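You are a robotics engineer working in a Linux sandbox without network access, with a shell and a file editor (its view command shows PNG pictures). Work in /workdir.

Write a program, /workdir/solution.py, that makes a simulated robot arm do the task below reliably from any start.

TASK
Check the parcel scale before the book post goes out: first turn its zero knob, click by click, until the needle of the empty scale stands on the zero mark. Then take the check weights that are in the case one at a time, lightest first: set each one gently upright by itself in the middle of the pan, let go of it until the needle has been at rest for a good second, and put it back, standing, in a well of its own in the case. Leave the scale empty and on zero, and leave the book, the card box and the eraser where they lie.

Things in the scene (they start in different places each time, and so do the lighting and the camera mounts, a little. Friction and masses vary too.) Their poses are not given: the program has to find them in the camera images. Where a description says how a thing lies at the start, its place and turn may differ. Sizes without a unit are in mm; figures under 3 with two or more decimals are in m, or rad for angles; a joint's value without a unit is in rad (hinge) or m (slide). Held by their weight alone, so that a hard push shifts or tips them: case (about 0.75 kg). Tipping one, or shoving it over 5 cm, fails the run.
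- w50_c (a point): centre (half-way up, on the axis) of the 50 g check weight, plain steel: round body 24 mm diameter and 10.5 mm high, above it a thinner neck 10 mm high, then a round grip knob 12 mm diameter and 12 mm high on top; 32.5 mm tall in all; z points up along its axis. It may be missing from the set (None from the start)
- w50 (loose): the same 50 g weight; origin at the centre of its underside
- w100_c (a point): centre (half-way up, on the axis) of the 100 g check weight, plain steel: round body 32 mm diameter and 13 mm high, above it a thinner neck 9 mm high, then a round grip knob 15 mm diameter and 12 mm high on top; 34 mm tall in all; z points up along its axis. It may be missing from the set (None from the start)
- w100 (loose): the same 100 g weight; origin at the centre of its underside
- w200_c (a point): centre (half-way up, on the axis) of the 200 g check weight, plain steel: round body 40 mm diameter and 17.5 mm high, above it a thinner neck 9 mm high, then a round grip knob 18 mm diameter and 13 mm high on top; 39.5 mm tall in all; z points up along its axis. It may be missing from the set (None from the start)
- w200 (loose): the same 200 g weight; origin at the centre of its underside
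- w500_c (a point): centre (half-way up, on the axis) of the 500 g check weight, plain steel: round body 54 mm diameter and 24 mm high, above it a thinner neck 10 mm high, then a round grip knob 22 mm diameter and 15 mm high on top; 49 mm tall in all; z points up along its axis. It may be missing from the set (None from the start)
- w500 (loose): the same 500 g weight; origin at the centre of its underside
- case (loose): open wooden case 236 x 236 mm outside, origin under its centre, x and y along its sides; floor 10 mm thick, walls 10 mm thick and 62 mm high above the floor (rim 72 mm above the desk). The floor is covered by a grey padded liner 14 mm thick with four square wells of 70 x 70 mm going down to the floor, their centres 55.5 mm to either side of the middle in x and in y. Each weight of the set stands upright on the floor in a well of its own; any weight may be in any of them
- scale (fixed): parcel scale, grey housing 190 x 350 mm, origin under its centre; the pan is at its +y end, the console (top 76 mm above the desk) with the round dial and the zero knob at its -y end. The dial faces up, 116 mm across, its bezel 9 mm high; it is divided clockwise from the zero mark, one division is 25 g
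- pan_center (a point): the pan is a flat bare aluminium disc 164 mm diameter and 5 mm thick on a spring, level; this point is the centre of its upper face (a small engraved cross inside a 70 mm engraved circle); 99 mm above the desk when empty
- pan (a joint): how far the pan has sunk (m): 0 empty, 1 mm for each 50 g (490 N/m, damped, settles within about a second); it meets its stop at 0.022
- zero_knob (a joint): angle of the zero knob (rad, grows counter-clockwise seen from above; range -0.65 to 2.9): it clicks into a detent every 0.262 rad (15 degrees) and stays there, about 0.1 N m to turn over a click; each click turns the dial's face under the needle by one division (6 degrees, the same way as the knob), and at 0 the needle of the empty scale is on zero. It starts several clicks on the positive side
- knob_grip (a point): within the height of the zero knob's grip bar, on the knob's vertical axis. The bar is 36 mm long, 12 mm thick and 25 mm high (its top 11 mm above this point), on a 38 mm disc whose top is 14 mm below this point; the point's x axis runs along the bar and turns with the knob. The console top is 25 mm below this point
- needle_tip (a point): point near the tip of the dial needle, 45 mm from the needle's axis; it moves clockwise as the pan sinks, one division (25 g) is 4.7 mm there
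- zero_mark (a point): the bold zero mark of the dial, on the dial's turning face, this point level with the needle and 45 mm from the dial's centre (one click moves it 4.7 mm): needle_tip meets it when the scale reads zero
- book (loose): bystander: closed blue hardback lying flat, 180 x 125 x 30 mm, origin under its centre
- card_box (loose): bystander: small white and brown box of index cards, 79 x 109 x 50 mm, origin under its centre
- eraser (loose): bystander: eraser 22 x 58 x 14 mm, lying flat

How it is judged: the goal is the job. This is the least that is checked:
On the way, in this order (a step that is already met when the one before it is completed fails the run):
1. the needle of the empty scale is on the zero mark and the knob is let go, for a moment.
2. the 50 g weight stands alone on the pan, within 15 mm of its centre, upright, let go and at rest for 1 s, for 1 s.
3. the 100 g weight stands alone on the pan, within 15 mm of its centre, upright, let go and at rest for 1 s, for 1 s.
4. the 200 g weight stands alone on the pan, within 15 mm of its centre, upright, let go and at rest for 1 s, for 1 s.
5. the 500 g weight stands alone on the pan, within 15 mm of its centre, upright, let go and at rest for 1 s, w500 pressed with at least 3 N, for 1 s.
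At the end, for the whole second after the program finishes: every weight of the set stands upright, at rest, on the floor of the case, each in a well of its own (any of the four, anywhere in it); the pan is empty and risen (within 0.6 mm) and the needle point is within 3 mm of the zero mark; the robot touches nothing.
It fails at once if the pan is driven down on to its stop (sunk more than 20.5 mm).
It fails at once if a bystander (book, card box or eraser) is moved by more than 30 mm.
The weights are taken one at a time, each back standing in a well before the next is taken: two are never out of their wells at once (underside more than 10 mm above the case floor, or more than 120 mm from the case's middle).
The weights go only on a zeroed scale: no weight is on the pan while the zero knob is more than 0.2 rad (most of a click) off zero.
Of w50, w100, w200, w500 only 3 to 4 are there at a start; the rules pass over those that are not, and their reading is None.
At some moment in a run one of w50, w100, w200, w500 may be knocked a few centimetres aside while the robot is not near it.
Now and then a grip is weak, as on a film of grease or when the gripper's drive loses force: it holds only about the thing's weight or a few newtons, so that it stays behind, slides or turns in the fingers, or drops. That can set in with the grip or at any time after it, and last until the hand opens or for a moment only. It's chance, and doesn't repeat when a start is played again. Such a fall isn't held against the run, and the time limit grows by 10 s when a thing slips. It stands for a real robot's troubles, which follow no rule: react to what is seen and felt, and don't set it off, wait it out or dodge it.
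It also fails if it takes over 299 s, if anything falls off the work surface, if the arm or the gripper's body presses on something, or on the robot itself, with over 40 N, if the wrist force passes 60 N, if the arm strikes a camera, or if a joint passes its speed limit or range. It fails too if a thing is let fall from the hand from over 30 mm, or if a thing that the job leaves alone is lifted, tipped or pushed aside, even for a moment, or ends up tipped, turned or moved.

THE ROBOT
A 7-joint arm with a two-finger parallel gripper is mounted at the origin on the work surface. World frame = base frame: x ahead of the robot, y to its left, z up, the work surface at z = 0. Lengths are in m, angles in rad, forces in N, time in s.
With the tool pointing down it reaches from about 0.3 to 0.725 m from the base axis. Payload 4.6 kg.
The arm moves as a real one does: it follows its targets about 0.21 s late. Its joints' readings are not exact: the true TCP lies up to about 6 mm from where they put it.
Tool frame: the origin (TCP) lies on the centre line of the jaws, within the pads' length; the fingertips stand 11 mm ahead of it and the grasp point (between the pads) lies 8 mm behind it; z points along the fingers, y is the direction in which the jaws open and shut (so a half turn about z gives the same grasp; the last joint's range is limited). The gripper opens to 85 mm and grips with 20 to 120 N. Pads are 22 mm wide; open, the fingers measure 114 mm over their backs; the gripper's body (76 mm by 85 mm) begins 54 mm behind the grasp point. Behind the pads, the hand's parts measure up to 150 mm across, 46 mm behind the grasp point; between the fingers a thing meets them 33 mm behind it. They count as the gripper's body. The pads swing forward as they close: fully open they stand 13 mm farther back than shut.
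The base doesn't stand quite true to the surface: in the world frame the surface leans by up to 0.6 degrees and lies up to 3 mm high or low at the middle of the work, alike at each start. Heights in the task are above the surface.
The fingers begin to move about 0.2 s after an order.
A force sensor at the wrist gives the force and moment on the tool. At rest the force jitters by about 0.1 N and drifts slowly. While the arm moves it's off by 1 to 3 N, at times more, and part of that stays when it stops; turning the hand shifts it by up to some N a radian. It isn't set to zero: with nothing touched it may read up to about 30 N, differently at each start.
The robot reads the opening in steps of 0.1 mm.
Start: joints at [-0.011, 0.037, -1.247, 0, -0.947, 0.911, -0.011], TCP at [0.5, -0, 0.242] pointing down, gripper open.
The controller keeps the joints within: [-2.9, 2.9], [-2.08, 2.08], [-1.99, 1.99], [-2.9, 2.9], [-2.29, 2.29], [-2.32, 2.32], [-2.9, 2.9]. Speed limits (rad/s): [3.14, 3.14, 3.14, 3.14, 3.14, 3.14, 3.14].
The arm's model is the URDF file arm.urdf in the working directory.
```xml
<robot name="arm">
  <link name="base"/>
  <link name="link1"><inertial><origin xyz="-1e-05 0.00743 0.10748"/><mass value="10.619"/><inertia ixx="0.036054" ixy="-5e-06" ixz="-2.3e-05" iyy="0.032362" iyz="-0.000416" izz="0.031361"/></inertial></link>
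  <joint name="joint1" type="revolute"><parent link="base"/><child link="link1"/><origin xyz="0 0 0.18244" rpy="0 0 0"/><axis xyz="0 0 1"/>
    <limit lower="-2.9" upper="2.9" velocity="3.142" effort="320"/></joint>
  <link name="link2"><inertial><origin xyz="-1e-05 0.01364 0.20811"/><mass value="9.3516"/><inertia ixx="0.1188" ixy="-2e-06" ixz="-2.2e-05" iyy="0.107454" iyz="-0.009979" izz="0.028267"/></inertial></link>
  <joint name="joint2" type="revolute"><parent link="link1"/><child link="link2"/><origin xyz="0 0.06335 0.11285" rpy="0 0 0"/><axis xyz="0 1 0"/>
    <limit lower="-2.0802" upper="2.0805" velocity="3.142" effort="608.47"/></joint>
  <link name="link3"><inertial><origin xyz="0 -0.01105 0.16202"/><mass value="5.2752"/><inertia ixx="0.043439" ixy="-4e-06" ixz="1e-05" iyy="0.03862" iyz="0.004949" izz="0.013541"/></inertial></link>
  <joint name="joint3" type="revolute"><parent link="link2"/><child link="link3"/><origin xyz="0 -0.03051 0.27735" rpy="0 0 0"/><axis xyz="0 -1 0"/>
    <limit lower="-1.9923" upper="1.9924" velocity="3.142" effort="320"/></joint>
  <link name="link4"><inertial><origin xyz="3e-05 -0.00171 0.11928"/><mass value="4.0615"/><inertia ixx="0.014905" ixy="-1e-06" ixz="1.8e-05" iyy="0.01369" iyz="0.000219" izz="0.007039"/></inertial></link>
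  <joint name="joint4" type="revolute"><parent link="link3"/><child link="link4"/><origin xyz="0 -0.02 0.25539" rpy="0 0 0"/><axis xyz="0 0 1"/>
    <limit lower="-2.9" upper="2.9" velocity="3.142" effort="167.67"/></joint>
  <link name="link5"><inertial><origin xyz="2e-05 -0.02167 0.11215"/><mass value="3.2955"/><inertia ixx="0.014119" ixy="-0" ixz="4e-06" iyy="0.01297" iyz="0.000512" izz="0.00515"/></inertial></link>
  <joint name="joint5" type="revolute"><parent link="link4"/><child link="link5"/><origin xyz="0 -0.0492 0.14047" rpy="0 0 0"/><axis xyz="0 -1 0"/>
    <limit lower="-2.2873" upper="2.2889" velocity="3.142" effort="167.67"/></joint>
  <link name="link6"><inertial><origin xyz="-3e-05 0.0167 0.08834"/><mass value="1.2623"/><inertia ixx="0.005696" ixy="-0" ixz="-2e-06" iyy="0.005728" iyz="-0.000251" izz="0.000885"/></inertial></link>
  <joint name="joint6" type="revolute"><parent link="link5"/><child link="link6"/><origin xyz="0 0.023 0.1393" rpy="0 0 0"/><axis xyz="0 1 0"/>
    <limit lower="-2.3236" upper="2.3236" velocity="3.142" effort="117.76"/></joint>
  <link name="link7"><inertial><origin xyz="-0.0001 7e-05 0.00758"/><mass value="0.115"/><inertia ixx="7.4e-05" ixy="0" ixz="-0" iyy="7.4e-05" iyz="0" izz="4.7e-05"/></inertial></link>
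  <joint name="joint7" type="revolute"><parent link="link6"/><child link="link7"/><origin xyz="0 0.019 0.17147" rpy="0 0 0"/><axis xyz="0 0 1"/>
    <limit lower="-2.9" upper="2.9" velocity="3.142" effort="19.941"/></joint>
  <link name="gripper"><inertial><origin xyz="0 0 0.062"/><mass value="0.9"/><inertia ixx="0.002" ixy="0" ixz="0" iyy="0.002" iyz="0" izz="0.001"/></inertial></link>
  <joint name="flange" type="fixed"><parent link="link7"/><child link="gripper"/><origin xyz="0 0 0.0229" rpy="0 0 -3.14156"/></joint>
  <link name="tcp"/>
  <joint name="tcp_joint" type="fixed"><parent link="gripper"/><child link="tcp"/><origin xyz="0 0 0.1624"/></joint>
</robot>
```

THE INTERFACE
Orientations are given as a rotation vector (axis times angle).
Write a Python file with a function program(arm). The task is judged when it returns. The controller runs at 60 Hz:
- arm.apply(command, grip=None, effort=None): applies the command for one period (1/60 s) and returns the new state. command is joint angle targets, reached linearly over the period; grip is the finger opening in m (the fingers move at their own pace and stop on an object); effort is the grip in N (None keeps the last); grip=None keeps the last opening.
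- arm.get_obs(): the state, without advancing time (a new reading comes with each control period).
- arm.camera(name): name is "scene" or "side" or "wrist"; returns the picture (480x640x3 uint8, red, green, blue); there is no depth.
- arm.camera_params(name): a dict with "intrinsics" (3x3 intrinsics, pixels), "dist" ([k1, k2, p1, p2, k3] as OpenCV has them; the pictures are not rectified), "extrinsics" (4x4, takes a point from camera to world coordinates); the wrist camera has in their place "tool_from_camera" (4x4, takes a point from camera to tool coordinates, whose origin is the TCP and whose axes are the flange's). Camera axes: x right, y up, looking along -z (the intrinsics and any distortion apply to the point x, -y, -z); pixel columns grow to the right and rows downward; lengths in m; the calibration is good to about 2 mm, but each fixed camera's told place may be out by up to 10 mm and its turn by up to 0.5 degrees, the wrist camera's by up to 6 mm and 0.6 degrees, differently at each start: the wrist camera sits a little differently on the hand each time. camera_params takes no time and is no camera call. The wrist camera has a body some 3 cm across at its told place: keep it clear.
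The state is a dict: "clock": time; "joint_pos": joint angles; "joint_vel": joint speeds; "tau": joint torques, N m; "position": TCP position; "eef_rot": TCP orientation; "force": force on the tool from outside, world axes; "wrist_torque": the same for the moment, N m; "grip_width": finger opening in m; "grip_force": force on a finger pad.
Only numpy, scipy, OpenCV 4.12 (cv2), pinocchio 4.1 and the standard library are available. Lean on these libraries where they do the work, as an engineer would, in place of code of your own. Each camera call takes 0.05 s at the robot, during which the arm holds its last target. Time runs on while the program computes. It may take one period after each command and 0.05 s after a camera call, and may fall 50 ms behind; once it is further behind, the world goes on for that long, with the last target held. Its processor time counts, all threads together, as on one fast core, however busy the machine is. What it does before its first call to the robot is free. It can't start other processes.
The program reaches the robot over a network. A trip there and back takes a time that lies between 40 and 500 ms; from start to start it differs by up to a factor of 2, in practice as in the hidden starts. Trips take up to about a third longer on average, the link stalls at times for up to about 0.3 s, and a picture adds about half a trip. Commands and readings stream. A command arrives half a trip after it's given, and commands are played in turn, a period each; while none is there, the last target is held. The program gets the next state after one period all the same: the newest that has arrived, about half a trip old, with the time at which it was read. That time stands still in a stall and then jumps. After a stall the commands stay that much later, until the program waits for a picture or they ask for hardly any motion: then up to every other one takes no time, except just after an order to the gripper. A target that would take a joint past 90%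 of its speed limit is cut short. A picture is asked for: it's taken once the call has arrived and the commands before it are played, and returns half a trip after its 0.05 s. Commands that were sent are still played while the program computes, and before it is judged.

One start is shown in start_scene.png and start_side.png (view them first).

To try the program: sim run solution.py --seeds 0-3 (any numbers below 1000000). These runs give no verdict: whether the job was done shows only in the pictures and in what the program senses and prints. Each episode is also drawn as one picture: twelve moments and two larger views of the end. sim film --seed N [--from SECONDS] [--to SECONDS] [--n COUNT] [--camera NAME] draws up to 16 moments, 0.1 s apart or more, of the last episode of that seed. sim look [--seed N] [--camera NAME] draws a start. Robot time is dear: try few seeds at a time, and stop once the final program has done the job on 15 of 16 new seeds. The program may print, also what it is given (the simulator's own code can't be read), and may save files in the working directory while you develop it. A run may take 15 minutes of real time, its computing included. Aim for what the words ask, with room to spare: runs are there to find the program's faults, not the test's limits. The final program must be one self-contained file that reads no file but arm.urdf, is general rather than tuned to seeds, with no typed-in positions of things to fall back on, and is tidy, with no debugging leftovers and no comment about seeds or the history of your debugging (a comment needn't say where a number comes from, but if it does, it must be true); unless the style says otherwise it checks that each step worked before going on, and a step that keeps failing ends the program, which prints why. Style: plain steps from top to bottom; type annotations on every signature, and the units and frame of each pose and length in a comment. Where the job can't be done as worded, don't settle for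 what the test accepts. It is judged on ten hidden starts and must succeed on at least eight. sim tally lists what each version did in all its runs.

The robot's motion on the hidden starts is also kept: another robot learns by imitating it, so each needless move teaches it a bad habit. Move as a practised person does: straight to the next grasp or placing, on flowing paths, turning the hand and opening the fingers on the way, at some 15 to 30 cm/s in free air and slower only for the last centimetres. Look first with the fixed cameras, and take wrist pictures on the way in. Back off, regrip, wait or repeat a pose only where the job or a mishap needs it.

View /workdir/start_scene.png

View /workdir/start_side.png

```bash
cd /workdir; ls -la; sim --help; sim run --help; sim look --help; sim film --help; nproc; python3 -V; python3 -c "import matplotlib; print('mpl')"
```

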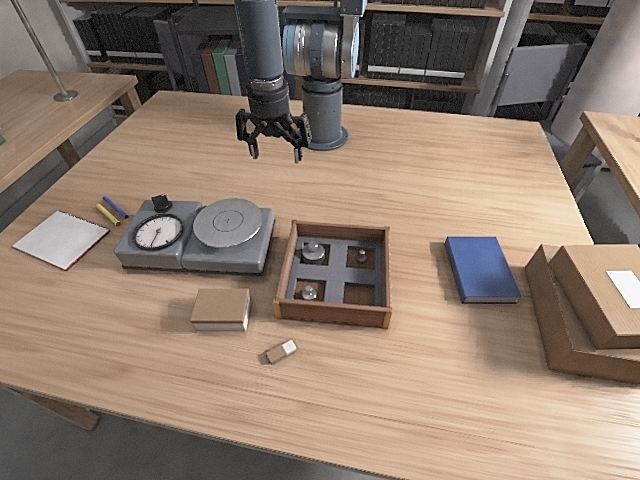

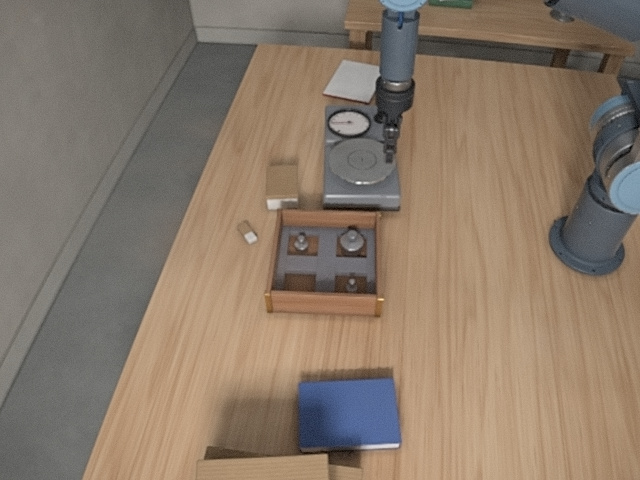

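```text
total 900
drwxr-xr-x  3 agent agent   4096 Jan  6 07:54 .
drwxr-xr-x 23 root  root    4096 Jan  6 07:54 ..
-rw-r--r--  1 agent agent   3485 Jan  1  1970 arm.urdf
drwxr-xr-x  2 agent agent   4096 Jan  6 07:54 pics
-rw-r--r--  1 agent agent 477218 Jan  1  1970 start_scene.png
-rw-r--r--  1 agent agent 423701 Jan  1  1970 start_side.png
usage: sim [-h] {run,look,film,tally} ...

positional arguments:
  {run,look,film,tally}

options:
  -h, --help            show this help message and exit
usage: sim run [-h] [--seeds SEEDS] [--film] program

positional arguments:
  program

options:
  -h, --help     show this help message and exit
  --seeds SEEDS
  --film
usage: sim look [-h] [--seed SEED] [--camera CAMERA]

options:
  -h, --help       show this help message and exit
  --seed SEED
  --camera CAMERA
usage: sim film [-h] [--seed SEED] [--from START] [--to STOP] [--n N]
                [--camera CAMERA]

options:
  -h, --help       show this help message and exit
  --seed SEED
  --from START
  --to STOP
  --n N
  --camera CAMERA
4
Python 3.13.15
Traceback (most recent call last):
  File "<string>", line 1, in <module>
    import matplotlib; print('mpl')
    ^^^^^^^^^^^^^^^^^
ModuleNotFoundError: No module named 'matplotlib'
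```

```bash
cd /workdir; for s in 1 2; do sim look --seed $s; done; sim look --seed 1 --camera wrist; ls -la pics; sim tally
```

```text
picture: /workdir/pics/look_1.png
picture: /workdir/pics/look_2.png
picture: /workdir/pics/look_3.png
total 1340
drwxr-xr-x 2 agent agent   4096 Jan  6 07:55 .
drwxr-xr-x 3 agent agent   4096 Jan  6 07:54 ..
-rw-r--r-- 1 agent agent 458695 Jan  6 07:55 look_1.png
-rw-r--r-- 1 agent agent 477416 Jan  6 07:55 look_2.png
-rw-r--r-- 1 agent agent 422709 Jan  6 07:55 look_3.png
no runs yet
```

```bash
cd /workdir; mkdir -p dev; for s in 0 1 2 3 4 5 6 7 8 9 10 11; do for c in scene side; do p=$(sim look --seed $s --camera $c | awk '{print $2}'); cp $p dev/look_${s}_$c.png; done; done
python3 -c "
import cv2,numpy as np
for c in ['scene','side']:
  im=[cv2.imread(f'dev/look_{s}_{c}.png') for s in range(12)]
  print(im[0].shape)
  cv2.imwrite(f'dev/m_{c}.png',np.vstack([np.hstack(im[i*3:i*3+3]) for i in range(4)]))
"
```

View /workdir/dev/m_scene.png

View /workdir/dev/m_side.png

View /workdir/pics/look_3.png

```text
(480, 640, 3)
(480, 640, 3)
```

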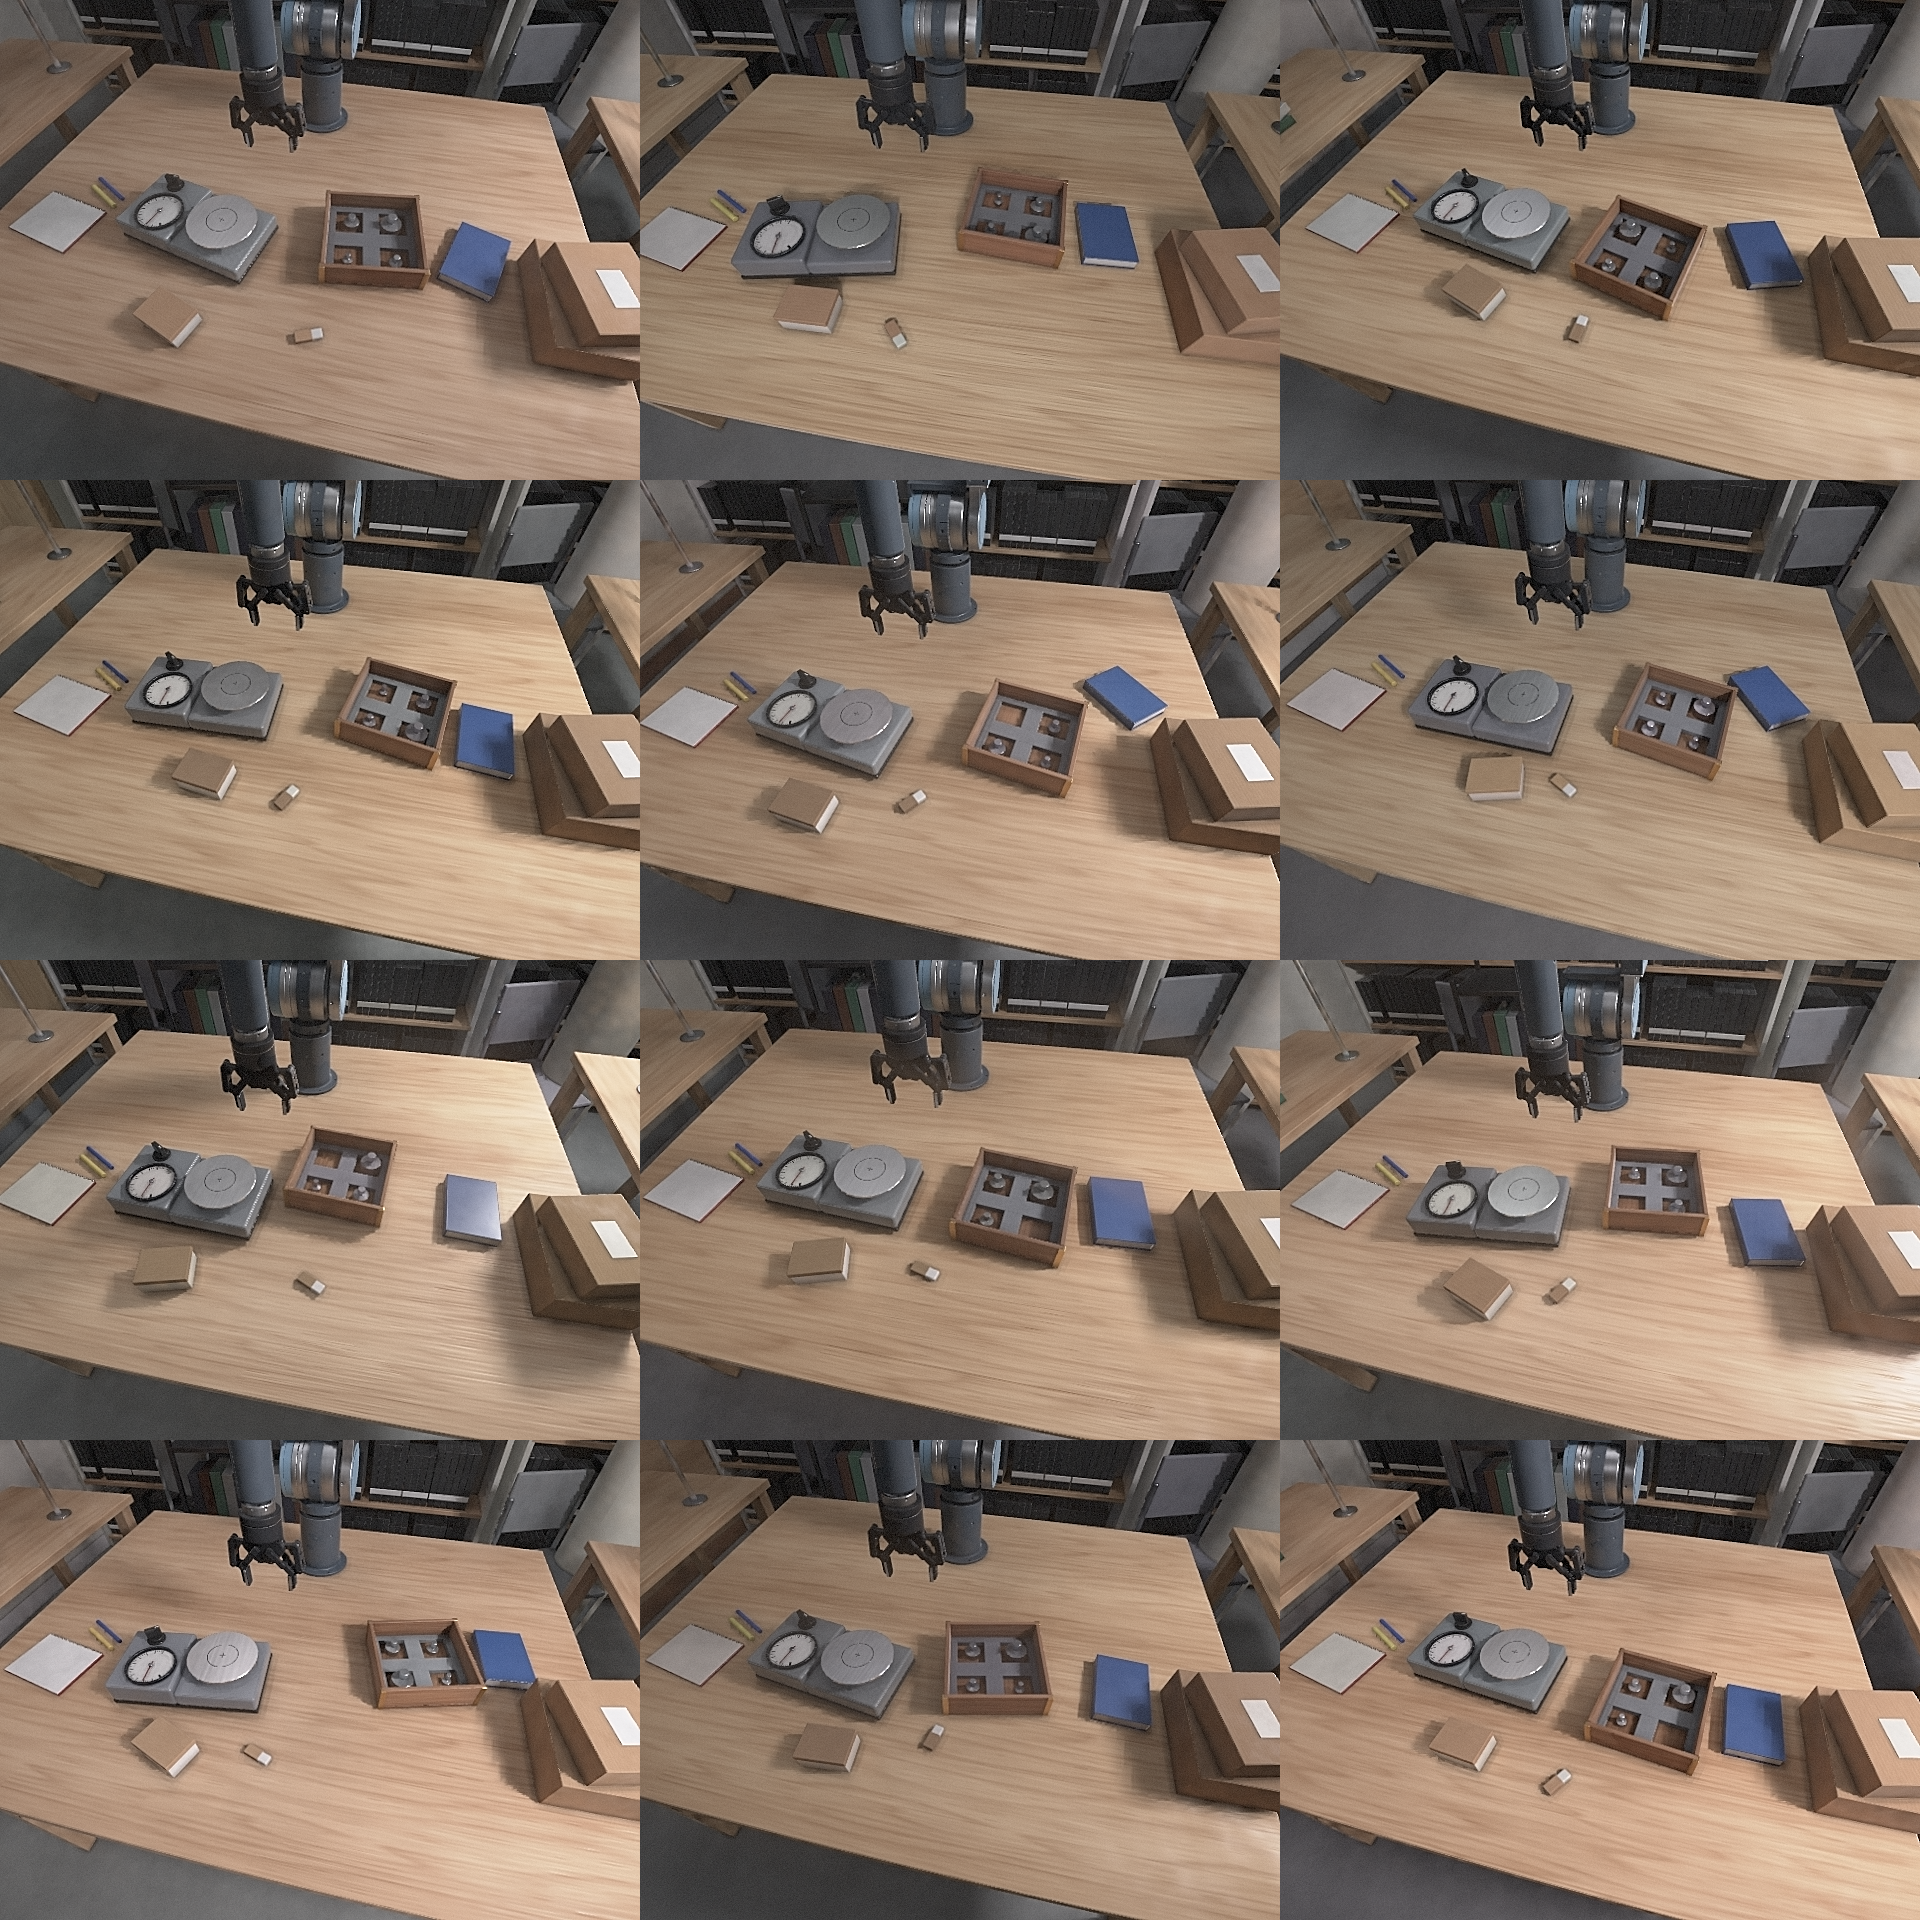

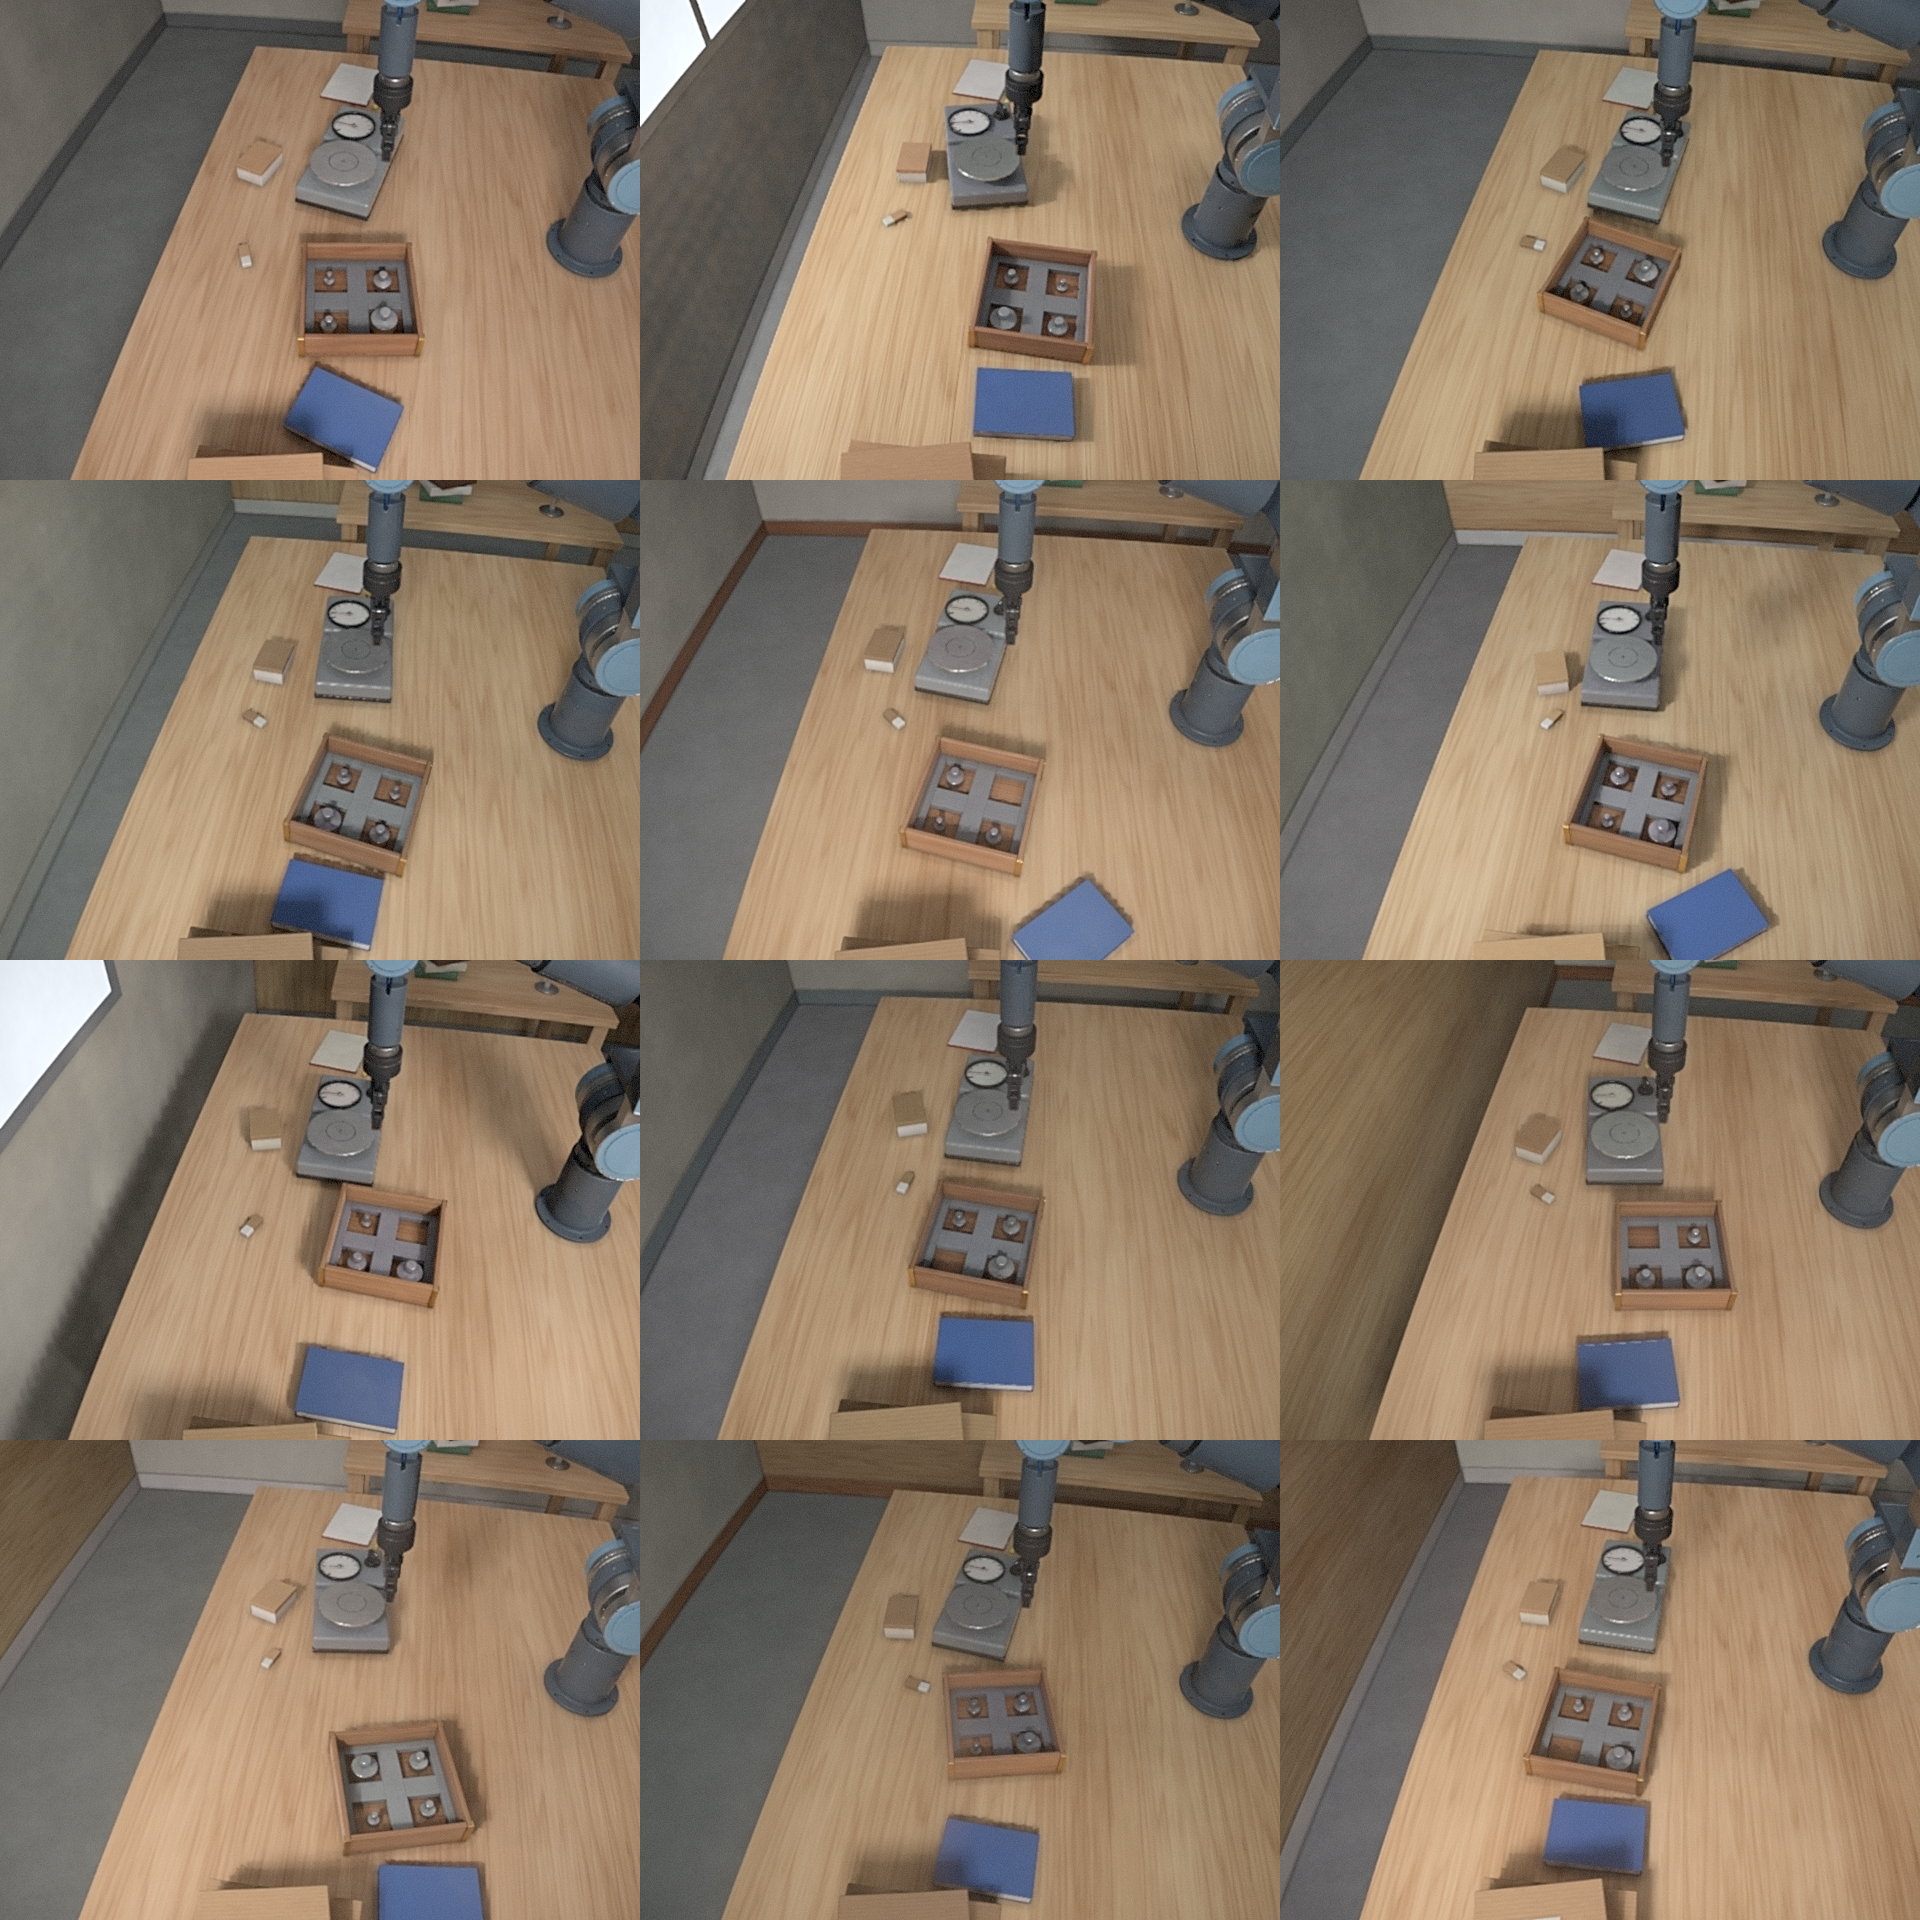

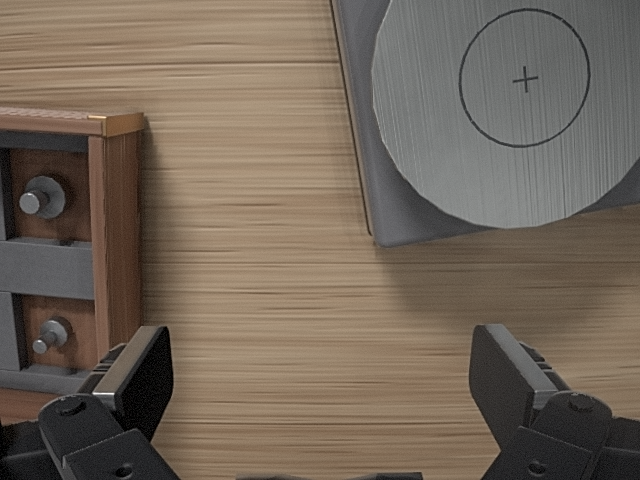

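```bash
cd /workdir; cat > dev/p0.py <<'E'
import numpy as np, pickle, time, os
def program(arm):
    o=arm.get_obs()
    d={'obs':o}
    for c in ['scene','side','wrist']:
        d[c]=(arm.camera(c),arm.camera_params(c))
        print(c,arm.get_obs()['clock'])
    np.set_printoptions(precision=4,suppress=True)
    print(o)
    for c in ['scene','side','wrist']: print(c,d[c][1])
    print(os.getcwd())
    pickle.dump(d,open(f'dev/start_{int(time.time()*1000)%100000000}.pkl','wb'))
E
time sim run dev/p0.py --seeds 0-1; ls dev/*.pkl
```

```text
seed 0: ran (1.79 s)
  peaks (forces smoothed over 0.04 s; joint_speed as a share of its limit): {'wrist_N': 0.02, 'joint_speed': 0.0}
  printed:
    scene 0.125
    side 0.2667
    wrist 0.45
    {'clock': 0.0, 'joint_pos': array([-0.0113,  0.0371, -1.2472,  0.0001, -0.9472,  0.9107, -0.0113]), 'joint_vel': array([-0.0031, -0.0023, -0.0024,  0.0001,  0.0009,  0.0041,  0.0005]), 'tau': array([  0.3201, -56.2343,  48.2789,  -2.3946,   5.2002,   0.0689,
             0.0264]), 'position': array([0.4998, 0.    , 0.2421]), 'eef_rot': array([-3.1415,  0.    ,  0.0009]), 'force': array([  7.8088,  15.0767, -25.2579]), 'wrist_torque': array([ 0.2788, -0.2128, -0.0423]), 'grip_force': 0.0, 'grip_width': 0.085384}
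    scene {'intrinsics': array([[343.5332,   0.    , 321.0198],
           [  0.    , 343.5332, 242.1715],
           [  0.    ,   0.    ,   1.    ]]), 'dist': array([-0.0334,  0.    ,  0.    ,  0.    ,  0.    ]), 'extrinsics': array([[-0.2068, -0.7767,  0.595 ,  1.0547],
           [ 0.9784, -0.1656,  0.1238,  0.2234],
           [ 0.0024,  0.6077,  0.7941,  0.7014],
           [ 0.    ,  0.    ,  0.    ,  1.    ]])}
    side {'intrinsics': array([[529.7697,   0.    , 326.1853],
           [  0.    , 529.7697, 230.8294],
           [  0.    ,   0.    ,   1.    ]]), 'dist': array([-0.1272,  0.    ,  0.    ,  0.    ,  0.    ]), 'extrinsics': array([[-0.9906,  0.1105, -0.081 ,  0.5117],
           [-0.1364, -0.7378,  0.6611,  0.8693],
           [ 0.0133,  0.6659,  0.7459,  0.9311],
           [ 0.    ,  0.    ,  0.    ,  1.    ]])}
    wrist {'intrinsics': array([[504.3933,   0.    , 311.0685],
           [  0.    , 504.3933, 238.7662],
           [  0.    ,   0.    ,   1.    ]]), 'dist': array([-0.0962,  0.    ,  0.    ,  0.    ,  0.    ]), 'tool_from_camera': array([[-0.0006,  0.9642,  0.2653,  0.0671],
           [ 1.    ,  0.0007, -0.0002, -0.0069],
           [-0.0003,  0.2653, -0.9642, -0.1324],
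           [ 0.    ,  0.    ,  0.    ,  1.    ]])}
    /workdir
seed 1: ran (1.73 s)
  peaks (forces smoothed over 0.04 s; joint_speed as a share of its limit): {'wrist_N': 0.02, 'joint_speed': 0.0}
  printed:
    scene 0.1083
    side 0.25
    wrist 0.4
    {'clock': 0.0, 'joint_pos': array([-0.0113,  0.0371, -1.2472,  0.0001, -0.9472,  0.9107, -0.0113]), 'joint_vel': array([-0.0027, -0.0012,  0.0034,  0.0027,  0.0013,  0.0017,  0.0014]), 'tau': array([  0.3239, -56.2055,  48.2927,  -2.3604,   5.2258,   0.08  ,
             0.026 ]), 'position': array([0.4998, 0.    , 0.242 ]), 'eef_rot': array([-3.1415,  0.    ,  0.001 ]), 'force': array([  2.264 , -14.3245,  -6.5118]), 'wrist_torque': array([-0.0428,  0.0855, -0.2154]), 'grip_force': 0.0, 'grip_width': 0.085384}
    scene {'intrinsics': array([[343.5332,   0.    , 321.0198],
           [  0.    , 343.5332, 242.1715],
           [  0.    ,   0.    ,   1.    ]]), 'dist': array([-0.0334,  0.    ,  0.    ,  0.    ,  0.    ]), 'extrinsics': array([[-0.1443, -0.7728,  0.618 ,  1.0598],
           [ 0.9895, -0.1128,  0.09  ,  0.2006],
           [ 0.0002,  0.6245,  0.781 ,  0.6609],
           [ 0.    ,  0.    ,  0.    ,  1.    ]])}
    side {'intrinsics': array([[529.7697,   0.    , 326.1853],
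           [  0.    , 529.7697, 230.8294],
           [  0.    ,   0.    ,   1.    ]]), 'dist': array([-0.1272,  0.    ,  0.    ,  0.    ,  0.    ]), 'extrinsics': array([[-0.995 ,  0.0632, -0.0779,  0.5109],
           [-0.099 , -0.7456,  0.659 ,  0.8837],
           [-0.0165,  0.6633,  0.7481,  0.947 ],
           [ 0.    ,  0.    ,  0.    ,  1.    ]])}
    wrist {'intrinsics': array([[504.3933,   0.    , 311.0685],
           [  0.    , 504.3933, 238.7662],
           [  0.    ,   0.    ,   1.    ]]), 'dist': array([-0.0962,  0.    ,  0.    ,  0.    ,  0.    ]), 'tool_from_camera': array([[-0.0006,  0.9642,  0.2653,  0.0671],
           [ 1.    ,  0.0007, -0.0002, -0.0069],
           [-0.0003,  0.2653, -0.9642, -0.1324],
           [ 0.    ,  0.    ,  0.    ,  1.    ]])}
    /workdir
2 run
dev/start_22200253.pkl
dev/start_22200353.pkl

real	0m3.003s
user	0m0.028s
sys	0m0.007s
```

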